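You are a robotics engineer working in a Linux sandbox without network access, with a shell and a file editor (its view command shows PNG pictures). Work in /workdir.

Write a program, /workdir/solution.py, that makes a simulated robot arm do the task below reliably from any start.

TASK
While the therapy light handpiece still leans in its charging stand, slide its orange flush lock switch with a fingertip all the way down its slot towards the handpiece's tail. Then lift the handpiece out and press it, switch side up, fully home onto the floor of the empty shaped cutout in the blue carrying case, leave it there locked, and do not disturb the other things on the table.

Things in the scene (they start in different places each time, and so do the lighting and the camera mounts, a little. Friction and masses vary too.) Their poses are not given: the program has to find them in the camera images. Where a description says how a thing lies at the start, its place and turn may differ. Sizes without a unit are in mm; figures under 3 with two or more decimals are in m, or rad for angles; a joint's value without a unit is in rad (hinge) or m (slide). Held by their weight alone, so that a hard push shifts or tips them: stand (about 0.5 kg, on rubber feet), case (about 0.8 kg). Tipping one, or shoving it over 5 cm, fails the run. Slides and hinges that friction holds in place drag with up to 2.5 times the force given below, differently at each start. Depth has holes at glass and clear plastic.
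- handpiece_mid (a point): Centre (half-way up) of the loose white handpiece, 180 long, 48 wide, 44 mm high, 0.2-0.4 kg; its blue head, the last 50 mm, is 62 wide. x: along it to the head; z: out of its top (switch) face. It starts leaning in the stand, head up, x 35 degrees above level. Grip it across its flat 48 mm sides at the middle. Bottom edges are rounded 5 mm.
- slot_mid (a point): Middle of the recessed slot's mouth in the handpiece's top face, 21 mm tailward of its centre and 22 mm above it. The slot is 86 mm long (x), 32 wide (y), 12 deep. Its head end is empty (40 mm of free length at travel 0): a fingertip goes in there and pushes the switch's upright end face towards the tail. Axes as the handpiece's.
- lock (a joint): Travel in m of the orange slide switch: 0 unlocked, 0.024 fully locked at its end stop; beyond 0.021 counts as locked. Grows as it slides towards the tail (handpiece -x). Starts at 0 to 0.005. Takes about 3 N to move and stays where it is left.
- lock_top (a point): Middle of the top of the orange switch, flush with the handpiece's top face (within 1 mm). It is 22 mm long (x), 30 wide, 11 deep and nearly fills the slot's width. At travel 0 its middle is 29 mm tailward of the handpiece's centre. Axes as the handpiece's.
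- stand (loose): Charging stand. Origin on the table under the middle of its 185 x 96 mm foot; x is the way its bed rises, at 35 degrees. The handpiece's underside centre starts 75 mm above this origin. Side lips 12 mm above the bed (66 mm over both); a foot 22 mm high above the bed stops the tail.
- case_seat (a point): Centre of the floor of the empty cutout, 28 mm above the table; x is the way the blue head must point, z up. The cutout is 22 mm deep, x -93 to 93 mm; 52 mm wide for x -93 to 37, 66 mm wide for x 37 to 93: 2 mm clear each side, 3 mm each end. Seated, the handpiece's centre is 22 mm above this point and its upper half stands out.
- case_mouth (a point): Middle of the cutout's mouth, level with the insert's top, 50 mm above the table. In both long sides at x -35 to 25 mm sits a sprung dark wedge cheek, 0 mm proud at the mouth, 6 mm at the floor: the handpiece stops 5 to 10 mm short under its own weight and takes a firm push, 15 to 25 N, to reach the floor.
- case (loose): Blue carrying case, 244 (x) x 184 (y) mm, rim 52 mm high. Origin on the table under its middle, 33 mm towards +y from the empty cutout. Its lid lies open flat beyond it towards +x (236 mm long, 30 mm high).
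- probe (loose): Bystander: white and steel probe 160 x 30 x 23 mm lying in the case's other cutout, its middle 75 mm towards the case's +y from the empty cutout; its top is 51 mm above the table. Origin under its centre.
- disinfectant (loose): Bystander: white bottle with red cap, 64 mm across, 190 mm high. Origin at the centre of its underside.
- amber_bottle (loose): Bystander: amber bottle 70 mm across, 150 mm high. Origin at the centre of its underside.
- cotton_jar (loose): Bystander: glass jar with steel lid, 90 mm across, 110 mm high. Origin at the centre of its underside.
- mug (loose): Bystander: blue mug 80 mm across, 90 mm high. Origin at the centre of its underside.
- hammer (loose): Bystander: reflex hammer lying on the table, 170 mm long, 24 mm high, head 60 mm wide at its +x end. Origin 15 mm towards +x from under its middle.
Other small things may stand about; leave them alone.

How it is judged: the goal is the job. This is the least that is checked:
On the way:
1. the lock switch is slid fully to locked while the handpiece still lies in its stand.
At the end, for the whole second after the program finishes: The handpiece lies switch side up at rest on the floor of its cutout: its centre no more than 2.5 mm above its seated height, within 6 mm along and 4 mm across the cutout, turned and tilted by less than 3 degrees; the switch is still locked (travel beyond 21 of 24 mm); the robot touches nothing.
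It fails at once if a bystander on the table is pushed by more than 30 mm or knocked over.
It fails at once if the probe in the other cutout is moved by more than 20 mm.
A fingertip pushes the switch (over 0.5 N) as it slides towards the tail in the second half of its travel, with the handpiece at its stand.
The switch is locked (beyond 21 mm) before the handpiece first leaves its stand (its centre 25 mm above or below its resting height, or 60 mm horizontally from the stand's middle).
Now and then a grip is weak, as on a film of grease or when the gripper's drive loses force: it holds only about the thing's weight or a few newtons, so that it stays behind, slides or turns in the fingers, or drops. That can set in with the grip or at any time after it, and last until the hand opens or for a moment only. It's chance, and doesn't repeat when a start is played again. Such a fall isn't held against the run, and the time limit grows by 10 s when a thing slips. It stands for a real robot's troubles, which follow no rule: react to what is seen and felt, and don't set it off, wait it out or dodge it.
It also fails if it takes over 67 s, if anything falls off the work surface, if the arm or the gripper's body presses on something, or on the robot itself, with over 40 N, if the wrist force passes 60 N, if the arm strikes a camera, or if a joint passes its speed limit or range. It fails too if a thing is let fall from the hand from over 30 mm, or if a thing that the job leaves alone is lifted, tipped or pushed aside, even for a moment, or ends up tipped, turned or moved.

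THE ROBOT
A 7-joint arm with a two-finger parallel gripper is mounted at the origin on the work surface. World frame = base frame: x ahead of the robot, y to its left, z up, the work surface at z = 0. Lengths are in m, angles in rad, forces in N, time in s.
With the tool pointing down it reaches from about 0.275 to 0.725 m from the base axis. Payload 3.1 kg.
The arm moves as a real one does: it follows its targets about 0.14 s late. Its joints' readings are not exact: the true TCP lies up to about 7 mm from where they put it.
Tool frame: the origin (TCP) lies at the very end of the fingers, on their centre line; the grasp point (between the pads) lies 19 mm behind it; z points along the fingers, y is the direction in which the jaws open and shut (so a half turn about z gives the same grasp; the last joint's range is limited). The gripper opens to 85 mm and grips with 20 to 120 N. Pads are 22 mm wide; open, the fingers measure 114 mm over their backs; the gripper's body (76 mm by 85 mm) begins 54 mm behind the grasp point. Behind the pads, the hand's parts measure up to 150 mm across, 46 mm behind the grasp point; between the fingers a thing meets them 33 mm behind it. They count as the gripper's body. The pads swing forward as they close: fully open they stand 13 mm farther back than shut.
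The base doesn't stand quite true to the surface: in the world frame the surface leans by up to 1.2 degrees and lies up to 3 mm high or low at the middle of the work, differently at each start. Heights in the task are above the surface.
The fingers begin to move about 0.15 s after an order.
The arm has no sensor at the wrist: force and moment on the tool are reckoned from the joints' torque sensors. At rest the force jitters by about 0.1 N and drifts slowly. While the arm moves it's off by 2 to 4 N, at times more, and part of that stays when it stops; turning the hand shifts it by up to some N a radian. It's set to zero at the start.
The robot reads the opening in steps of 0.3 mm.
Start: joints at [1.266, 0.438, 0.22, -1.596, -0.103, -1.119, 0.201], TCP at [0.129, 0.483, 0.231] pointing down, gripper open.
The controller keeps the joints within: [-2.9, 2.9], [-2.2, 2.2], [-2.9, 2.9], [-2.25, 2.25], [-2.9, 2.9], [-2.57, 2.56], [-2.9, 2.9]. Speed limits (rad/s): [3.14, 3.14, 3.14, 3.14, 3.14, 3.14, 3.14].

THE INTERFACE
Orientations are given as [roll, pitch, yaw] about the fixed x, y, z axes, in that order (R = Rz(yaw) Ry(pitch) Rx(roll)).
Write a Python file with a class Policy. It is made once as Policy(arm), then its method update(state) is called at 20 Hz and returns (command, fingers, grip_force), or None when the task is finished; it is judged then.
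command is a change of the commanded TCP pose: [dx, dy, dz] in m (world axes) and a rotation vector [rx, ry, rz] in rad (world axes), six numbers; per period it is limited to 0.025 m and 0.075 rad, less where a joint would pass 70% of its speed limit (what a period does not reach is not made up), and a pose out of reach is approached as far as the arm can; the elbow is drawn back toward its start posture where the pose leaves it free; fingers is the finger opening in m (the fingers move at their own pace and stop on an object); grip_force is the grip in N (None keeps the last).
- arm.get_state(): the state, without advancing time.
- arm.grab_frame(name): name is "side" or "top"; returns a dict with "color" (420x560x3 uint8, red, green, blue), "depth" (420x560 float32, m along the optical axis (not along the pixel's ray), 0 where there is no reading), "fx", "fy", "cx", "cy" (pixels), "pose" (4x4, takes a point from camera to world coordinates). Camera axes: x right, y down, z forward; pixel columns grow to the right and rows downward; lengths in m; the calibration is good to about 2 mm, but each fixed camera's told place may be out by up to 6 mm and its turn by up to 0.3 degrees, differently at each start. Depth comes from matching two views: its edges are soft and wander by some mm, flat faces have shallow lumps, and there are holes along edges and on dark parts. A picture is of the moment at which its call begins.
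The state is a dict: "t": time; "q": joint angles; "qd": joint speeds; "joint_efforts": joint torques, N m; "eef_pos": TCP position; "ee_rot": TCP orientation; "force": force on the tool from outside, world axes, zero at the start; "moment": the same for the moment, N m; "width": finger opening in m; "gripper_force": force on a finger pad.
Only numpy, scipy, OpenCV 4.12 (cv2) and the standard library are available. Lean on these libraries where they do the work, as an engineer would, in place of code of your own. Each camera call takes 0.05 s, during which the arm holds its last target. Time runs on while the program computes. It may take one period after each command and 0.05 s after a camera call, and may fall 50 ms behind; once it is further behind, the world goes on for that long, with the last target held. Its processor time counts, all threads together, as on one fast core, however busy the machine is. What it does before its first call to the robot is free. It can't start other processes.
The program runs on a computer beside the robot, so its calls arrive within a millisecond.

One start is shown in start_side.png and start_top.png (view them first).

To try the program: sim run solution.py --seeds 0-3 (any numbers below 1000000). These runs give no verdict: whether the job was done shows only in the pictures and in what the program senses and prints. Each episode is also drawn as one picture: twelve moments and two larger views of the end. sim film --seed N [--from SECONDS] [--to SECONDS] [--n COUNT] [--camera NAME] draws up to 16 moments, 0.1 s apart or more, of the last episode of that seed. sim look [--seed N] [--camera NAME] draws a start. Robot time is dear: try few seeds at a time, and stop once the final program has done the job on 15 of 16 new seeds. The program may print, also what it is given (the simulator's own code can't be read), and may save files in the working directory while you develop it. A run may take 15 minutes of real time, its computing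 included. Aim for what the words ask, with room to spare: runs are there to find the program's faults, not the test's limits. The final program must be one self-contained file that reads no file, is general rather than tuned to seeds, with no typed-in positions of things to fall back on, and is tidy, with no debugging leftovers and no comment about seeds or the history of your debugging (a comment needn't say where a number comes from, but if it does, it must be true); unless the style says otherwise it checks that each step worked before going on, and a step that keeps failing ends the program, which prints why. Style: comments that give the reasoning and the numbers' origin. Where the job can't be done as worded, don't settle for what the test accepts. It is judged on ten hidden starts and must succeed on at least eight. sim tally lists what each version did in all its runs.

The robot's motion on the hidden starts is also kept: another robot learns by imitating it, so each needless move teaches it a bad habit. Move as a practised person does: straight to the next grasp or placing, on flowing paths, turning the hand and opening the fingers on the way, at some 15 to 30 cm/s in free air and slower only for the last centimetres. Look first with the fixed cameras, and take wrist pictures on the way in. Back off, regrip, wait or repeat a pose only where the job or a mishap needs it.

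View /workdir/start_side.png

View /workdir/start_top.png

```bash
cd /workdir; ls -la; sim --help; sim run --help; nproc; python3 -c "import matplotlib; print(1)"
```

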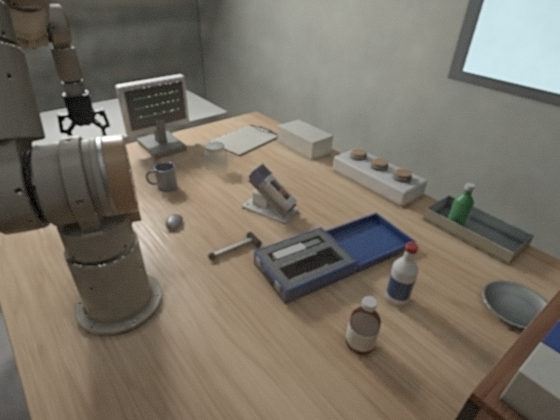

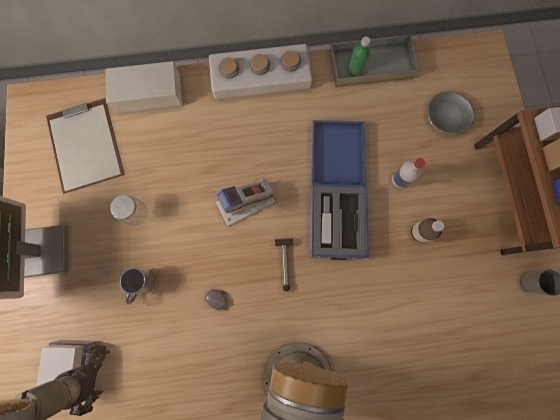

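```text
total 608
drwxr-xr-x  3 agent agent   4096 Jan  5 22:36 .
drwxr-xr-x 23 root  root    4096 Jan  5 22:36 ..
drwxr-xr-x  2 agent agent   4096 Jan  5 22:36 pics
-rw-r--r--  1 agent agent 308997 Jan  1  1970 start_side.png
-rw-r--r--  1 agent agent 297856 Jan  1  1970 start_top.png
usage: sim [-h] {run,look,film,tally} ...

positional arguments:
  {run,look,film,tally}

options:
  -h, --help            show this help message and exit
usage: sim run [-h] [--seeds SEEDS] [--film] program

positional arguments:
  program

options:
  -h, --help     show this help message and exit
  --seeds SEEDS
  --film
4
Traceback (most recent call last):
  File "<string>", line 1, in <module>
    import matplotlib; print(1)
    ^^^^^^^^^^^^^^^^^
ModuleNotFoundError: No module named 'matplotlib'
```

```bash
cd /workdir; mkdir -p data; cat > cap.py <<'E'
import numpy as np, pickle, time, os
class Policy:
    def __init__(s, arm):
        s.arm=arm
    def update(s, st):
        fr={n:[s.arm.grab_frame(n) for _ in range(4)] for n in ('top','side')}
        fn='/workdir/data/cap_%d.pkl'%(time.time()*1000)
        pickle.dump((fr,st),open(fn,'wb'))
        print(fn, st)
        for n in fr: print(n,{k:v for k,v in fr[n][0].items() if k not in('color','depth')})
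        return None
E
sim run cap.py --seeds 0-7; ls data pics; sim look --help; sim film --help
```

```text
seed 0: ran (1.7 s)
  peaks (forces smoothed over 0.04 s; joint_speed as a share of its limit): {'wrist_N': 0.24, 'joint_speed': 0.0}
  printed:
    /workdir/data/cap_1799188600328.pkl {'t': 0.0, 'q': array([ 1.26637962,  0.43797367,  0.22064679, -1.59583709, -0.10168163,
           -1.11938991,  0.20130419]), 'qd': array([-0.00372422, -0.00106348, -0.00316581,  0.00068978, -0.00019651,
            0.00124904, -0.00016424]), 'joint_efforts': array([-2.46378066e-01, -8.86902624e+01, -3.57773613e+00,  3.03768964e+01,
           -1.85746535e+00, -6.59272101e-03,  1.27793423e-02]), 'eef_pos': array([0.12804934, 0.48320774, 0.23109326]), 'ee_rot': array([-3.14015767e+00,  4.48104299e-04,  1.31036952e+00]), 'force': array([0., 0., 0.]), 'moment': array([-0.00160873, -0.00104058, -0.00241978]), 'gripper_force': 0.0, 'width': 0.085316}
    top {'fx': 361.3950191144753, 'fy': 361.3950191144753, 'cx': 280.42895950219076, 'cy': 208.75105389337799, 'pose': array([[-0.02548353, -0.97778707,  0.20804577,  0.28535862],
           [-0.9995868 ,  0.02769164,  0.00770758, -0.01856222],
           [-0.0132975 , -0.20776338, -0.97808872,  1.2052311 ],
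           [ 0.        ,  0.        ,  0.        ,  1.        ]])}
    side {'fx': 375.0337336101172, 'fy': 375.0337336101172, 'cx': 275.0557201852671, 'cy': 214.67139029204998, 'pose': array([[ 7.86000152e-01, -3.41365349e-01,  5.15435213e-01,
            -9.62204737e-02],
           [-6.18226280e-01, -4.33780855e-01,  6.55462002e-01,
            -7.98595148e-01],
           [-1.66087717e-04, -8.33848828e-01, -5.51992848e-01,
             7.50687442e-01],
           [ 0.00000000e+00,  0.00000000e+00,  0.00000000e+00,
             1.00000000e+00]])}
seed 1: ran (1.7 s)
  peaks (forces smoothed over 0.04 s; joint_speed as a share of its limit): {'wrist_N': 0.31, 'joint_speed': 0.0}
  printed:
    /workdir/data/cap_1799188598362.pkl {'t': 0.0, 'q': array([ 1.2665984 ,  0.44514715,  0.22071201, -1.59597608, -0.10165109,
           -1.11939472,  0.20129811]), 'qd': array([-0.00630995, -0.00278724, -0.00490667,  0.00297114, -0.00169067,
            0.00031465,  0.00028045]), 'joint_efforts': array([-1.65603704e+00, -6.21385810e+01, -3.82409474e+00,  3.11711923e+01,
           -1.89140602e+00, -6.57441757e-02,  1.25540188e-02]), 'eef_pos': array([0.12759892, 0.48224534, 0.22746923]), 'ee_rot': array([-3.13980969,  0.00776031,  1.31065437]), 'force': array([0., 0., 0.]), 'moment': array([ 0.00238786, -0.00546332,  0.00161638]), 'gripper_force': 0.0, 'width': 0.085316}
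    top {'fx': 361.3950191144753, 'fy': 361.3950191144753, 'cx': 280.42895950219076, 'cy': 208.75105389337799, 'pose': array([[-4.01538360e-02, -9.78979885e-01,  1.99965134e-01,
             2.87741950e-01],
           [-9.99163179e-01,  4.08996512e-02, -4.01562966e-04,
             6.77110041e-03],
           [-7.78538219e-03, -1.99813924e-01, -9.79802931e-01,
             1.22750999e+00],
           [ 0.00000000e+00,  0.00000000e+00,  0.00000000e+00,
             1.00000000e+00]])}
    side {'fx': 375.0337336101172, 'fy': 375.0337336101172, 'cx': 275.0557201852671, 'cy': 214.67139029204998, 'pose': array([[ 0.77267617, -0.38873605,  0.50185238, -0.0840489 ],
           [-0.63385801, -0.42940428,  0.64330085, -0.77501108],
           [-0.03457668, -0.81516639, -0.57819392,  0.78185009],
           [ 0.        ,  0.        ,  0.        ,  1.        ]])}
seed 2: ran (1.7 s)
  peaks (forces smoothed over 0.04 s; joint_speed as a share of its limit): {'wrist_N': 0.32, 'joint_speed': 0.0}
  printed:
    /workdir/data/cap_1799188599307.pkl {'t': 0.0, 'q': array([ 1.26634747,  0.44530626,  0.22065342, -1.5959732 , -0.10170059,
           -1.11934875,  0.20130005]), 'qd': array([-0.00585623, -0.00240796, -0.00539681,  0.00158669, -0.00167009,
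            0.00018776,  0.00019273]), 'joint_efforts': array([ 3.18194398e-01, -6.35387226e+01, -3.49603770e+00,  3.08827457e+01,
           -1.82792931e+00, -3.95020095e-02, -2.23084304e-03]), 'eef_pos': array([0.12775759, 0.48219706, 0.22739633]), 'ee_rot': array([-3.13986177,  0.00786358,  1.31036971]), 'force': array([0., 0., 0.]), 'moment': array([ 0.00060138,  0.00313741, -0.00170875]), 'gripper_force': 0.0, 'width': 0.085316}
    top {'fx': 361.3950191144753, 'fy': 361.3950191144753, 'cx': 280.42895950219076, 'cy': 208.75105389337799, 'pose': array([[-0.1043786 , -0.97099424,  0.21511693,  0.27454404],
           [-0.99446893,  0.10444297, -0.01109981,  0.0053381 ],
           [-0.0116896 , -0.21508569, -0.97652522,  1.22772276],
           [ 0.        ,  0.        ,  0.        ,  1.        ]])}
    side {'fx': 375.0337336101172, 'fy': 375.0337336101172, 'cx': 275.0557201852671, 'cy': 214.67139029204998, 'pose': array([[ 0.77158948, -0.35994875,  0.52448697, -0.10339907],
           [-0.6361109 , -0.44119809,  0.63301435, -0.7828344 ],
           [ 0.00354993, -0.82205909, -0.56939112,  0.77924595],
           [ 0.        ,  0.        ,  0.        ,  1.        ]])}
seed 3: ran (1.7 s)
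  peaks (forces smoothed over 0.04 s; joint_speed as a share of its limit): {'wrist_N': 0.23, 'joint_speed': 0.0}
  printed:
    /workdir/data/cap_1799188598702.pkl {'t': 0.0, 'q': array([ 1.26615414,  0.43797514,  0.22050136, -1.5958373 , -0.10171466,
           -1.11939414,  0.20130115]), 'qd': array([-0.00317566, -0.00041   , -0.00309699,  0.00031635, -0.00044481,
           -0.00071216, -0.0003163 ]), 'joint_efforts': array([ 1.36338746e+00, -8.87275002e+01, -2.92236082e+00,  3.03607128e+01,
           -1.79703706e+00,  1.57859256e-02,  1.54658983e-02]), 'eef_pos': array([0.12823573, 0.48314308, 0.23110061]), 'ee_rot': array([-3.14024921e+00,  4.50681744e-04,  1.31002978e+00]), 'force': array([0., 0., 0.]), 'moment': array([-0.00158923, -0.00220931, -0.00337842]), 'gripper_force': 0.0, 'width': 0.085316}
    top {'fx': 361.3950191144753, 'fy': 361.3950191144753, 'cx': 280.42895950219076, 'cy': 208.75105389337799, 'pose': array([[ 0.02321346, -0.97923474,  0.20139627,  0.26755148],
           [-0.99966644, -0.02045513,  0.01576666, -0.00147614],
           [-0.01131968, -0.20169509, -0.97938295,  1.22286836],
           [ 0.        ,  0.        ,  0.        ,  1.        ]])}
    side {'fx': 375.0337336101172, 'fy': 375.0337336101172, 'cx': 275.0557201852671, 'cy': 214.67139029204998, 'pose': array([[ 0.77294258, -0.33050197,  0.54159784, -0.13177196],
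           [-0.63404877, -0.43367839,  0.6402384 , -0.7706394 ],
           [ 0.02327923, -0.83826696, -0.54476286,  0.73785827],
           [ 0.        ,  0.        ,  0.        ,  1.        ]])}
seed 4: ran (1.7 s)
  peaks (forces smoothed over 0.04 s; joint_speed as a share of its limit): {'wrist_N': 0.24, 'joint_speed': 0.0}
  printed:
    /workdir/data/cap_1799188607253.pkl {'t': 0.0, 'q': array([ 1.26653935,  0.43797712,  0.22065672, -1.59583501, -0.10165116,
           -1.11942401,  0.20129435]), 'qd': array([-0.00278969, -0.00117607, -0.00276076,  0.00083945, -0.00021198,
           -0.00038713, -0.00014253]), 'joint_efforts': array([-1.28159460e+00, -8.74903593e+01, -3.63922389e+00,  3.06150858e+01,
           -1.92094799e+00,  6.32531887e-02, -5.58487071e-03]), 'eef_pos': array([0.12795696, 0.48321844, 0.23108973]), 'ee_rot': array([-3.14013292e+00,  4.88201751e-04,  1.31053466e+00]), 'force': array([0., 0., 0.]), 'moment': array([ 0.00627514, -0.00450707,  0.00673878]), 'gripper_force': 0.0, 'width': 0.085316}
    top {'fx': 361.3950191144753, 'fy': 361.3950191144753, 'cx': 280.42895950219076, 'cy': 208.75105389337799, 'pose': array([[ 0.08716165, -0.97479141,  0.20538881,  0.28295315],
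           [-0.99617422, -0.08659249,  0.01177556, -0.00333434],
           [ 0.00630642, -0.20562941, -0.97860961,  1.23292332],
           [ 0.        ,  0.        ,  0.        ,  1.        ]])}
    side {'fx': 375.0337336101172, 'fy': 375.0337336101172, 'cx': 275.0557201852671, 'cy': 214.67139029204998, 'pose': array([[ 0.80659978, -0.35083638,  0.47572116, -0.07195604],
           [-0.59104613, -0.46804467,  0.65696169, -0.80020775],
           [-0.00782731, -0.81107831, -0.58488521,  0.79839965],
           [ 0.        ,  0.        ,  0.        ,  1.        ]])}
seed 5: ran (1.7 s)
  peaks (forces smoothed over 0.04 s; joint_speed as a share of its limit): {'wrist_N': 0.24, 'joint_speed': 0.0}
  printed:
    /workdir/data/cap_1799188607304.pkl {'t': 0.0, 'q': array([ 1.26637534,  0.4379735 ,  0.22066491, -1.59584258, -0.10168228,
           -1.11937165,  0.20129339]), 'qd': array([-0.00335219, -0.00147334, -0.00212057,  0.00046495, -0.00065434,
           -0.00099429, -0.00029063]), 'joint_efforts': array([ 9.58479570e-02, -8.91019073e+01, -3.66875742e+00,  3.02750602e+01,
           -1.87459040e+00, -1.17212858e-01,  1.84439064e-02]), 'eef_pos': array([0.12804325, 0.48321538, 0.23109102]), 'ee_rot': array([-3.14014777e+00,  4.34961287e-04,  1.31039323e+00]), 'force': array([0., 0., 0.]), 'moment': array([-0.00053032,  0.0014195 ,  0.00227548]), 'gripper_force': 0.0, 'width': 0.085316}
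    top {'fx': 361.3950191144753, 'fy': 361.3950191144753, 'cx': 280.42895950219076, 'cy': 208.75105389337799, 'pose': array([[-0.10724237, -0.97304504,  0.20416274,  0.27783875],
           [-0.9940341 ,  0.10904225, -0.00244683, -0.00359941],
           [-0.01988149, -0.20320713, -0.9789339 ,  1.2140477 ],
           [ 0.        ,  0.        ,  0.        ,  1.        ]])}
    side {'fx': 375.0337336101172, 'fy': 375.0337336101172, 'cx': 275.0557201852671, 'cy': 214.67139029204998, 'pose': array([[ 0.76816521, -0.36989433,  0.52259008, -0.1136014 ],
           [-0.63934079, -0.39963906,  0.65691093, -0.79239149],
           [-0.03414022, -0.83872928, -0.54347735,  0.76234738],
           [ 0.        ,  0.        ,  0.        ,  1.        ]])}
seed 6: ran (1.7 s)
  peaks (forces smoothed over 0.04 s; joint_speed as a share of its limit): {'wrist_N': 0.25, 'joint_speed': 0.0}
  printed:
    /workdir/data/cap_1799188608685.pkl {'t': 0.0, 'q': array([ 1.266554  ,  0.43796855,  0.22069617, -1.60170358, -0.10165962,
           -1.11938518,  0.20129872]), 'qd': array([-0.00293875, -0.00134905, -0.00297642, -0.00041669, -0.00062068,
            0.00057551,  0.00020628]), 'joint_efforts': array([-9.52391468e-01, -8.77983765e+01, -3.68843765e+00,  2.10718175e+01,
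           -1.91034715e+00,  1.02943791e-02,  2.89138807e-03]), 'eef_pos': array([0.12747389, 0.48036563, 0.22936633]), 'ee_rot': array([-3.14102499,  0.00621148,  1.31112612]), 'force': array([0., 0., 0.]), 'moment': array([0.00276071, 0.00100465, 0.00128043]), 'gripper_force': 0.0, 'width': 0.085316}
    top {'fx': 361.3950191144753, 'fy': 361.3950191144753, 'cx': 280.42895950219076, 'cy': 208.75105389337799, 'pose': array([[ 1.25964312e-02, -9.83828694e-01,  1.78668495e-01,
             3.21945995e-01],
           [-9.99920656e-01, -1.24122715e-02,  2.14857672e-03,
            -1.29715411e-02],
           [ 1.03850435e-04, -1.78681383e-01, -9.83906984e-01,
             1.22240088e+00],
           [ 0.00000000e+00,  0.00000000e+00,  0.00000000e+00,
             1.00000000e+00]])}
    side {'fx': 375.0337336101172, 'fy': 375.0337336101172, 'cx': 275.0557201852671, 'cy': 214.67139029204998, 'pose': array([[ 0.79938104, -0.32843972,  0.50310765, -0.08528483],
           [-0.6006909 , -0.45453434,  0.65769976, -0.79232344],
           [ 0.01266499, -0.8279649 , -0.56063688,  0.77821663],
           [ 0.        ,  0.        ,  0.        ,  1.        ]])}
seed 7: ran (1.7 s)
  peaks (forces smoothed over 0.04 s; joint_speed as a share of its limit): {'wrist_N': 0.23, 'joint_speed': 0.0}
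  printed:
    /workdir/data/cap_1799188609047.pkl {'t': 0.0, 'q': array([ 1.26625879,  0.43797651,  0.22060304, -1.59584347, -0.10170172,
           -1.11937144,  0.2012985 ]), 'qd': array([-0.00304879, -0.00076592, -0.00194485,  0.00034352, -0.00041309,
            0.00016433, -0.00020201]), 'joint_efforts': array([ 5.48558558e-01, -8.92295421e+01, -3.35006573e+00,  3.02873300e+01,
           -1.82814737e+00, -1.29061936e-01,  1.38229047e-02]), 'eef_pos': array([0.12813416, 0.48318533, 0.23109308]), 'ee_rot': array([-3.14019109e+00,  4.36298532e-04,  1.31022408e+00]), 'force': array([0., 0., 0.]), 'moment': array([-0.00336992,  0.00225679,  0.00611378]), 'gripper_force': 0.0, 'width': 0.085316}
    top {'fx': 361.3950191144753, 'fy': 361.3950191144753, 'cx': 280.42895950219076, 'cy': 208.75105389337799, 'pose': array([[ 0.10805179, -0.96720151,  0.22988267,  0.25292199],
           [-0.99411316, -0.10326157,  0.03280353, -0.02360536],
           [-0.00798958, -0.23207387, -0.97266535,  1.20645146],
           [ 0.        ,  0.        ,  0.        ,  1.        ]])}
    side {'fx': 375.0337336101172, 'fy': 375.0337336101172, 'cx': 275.0557201852671, 'cy': 214.67139029204998, 'pose': array([[ 0.78319607, -0.36241068,  0.505235  , -0.12211755],
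           [-0.6211779 , -0.42046282,  0.66132369, -0.80693174],
           [-0.02723824, -0.83178694, -0.55442634,  0.75954116],
           [ 0.        ,  0.        ,  0.        ,  1.        ]])}
8 run
data:
cap_1799188598362.pkl
cap_1799188598702.pkl
cap_1799188599307.pkl
cap_1799188600328.pkl
cap_1799188607253.pkl
cap_1799188607304.pkl
cap_1799188608685.pkl
cap_1799188609047.pkl

pics:
usage: sim look [-h] [--seed SEED] [--camera CAMERA]

options:
  -h, --help       show this help message and exit
  --seed SEED
  --camera CAMERA
usage: sim film [-h] [--seed SEED] [--from START] [--to STOP] [--n N]
                [--camera CAMERA]

options:
  -h, --help       show this help message and exit
  --seed SEED
  --from START
  --to STOP
  --n N
  --camera CAMERA
```

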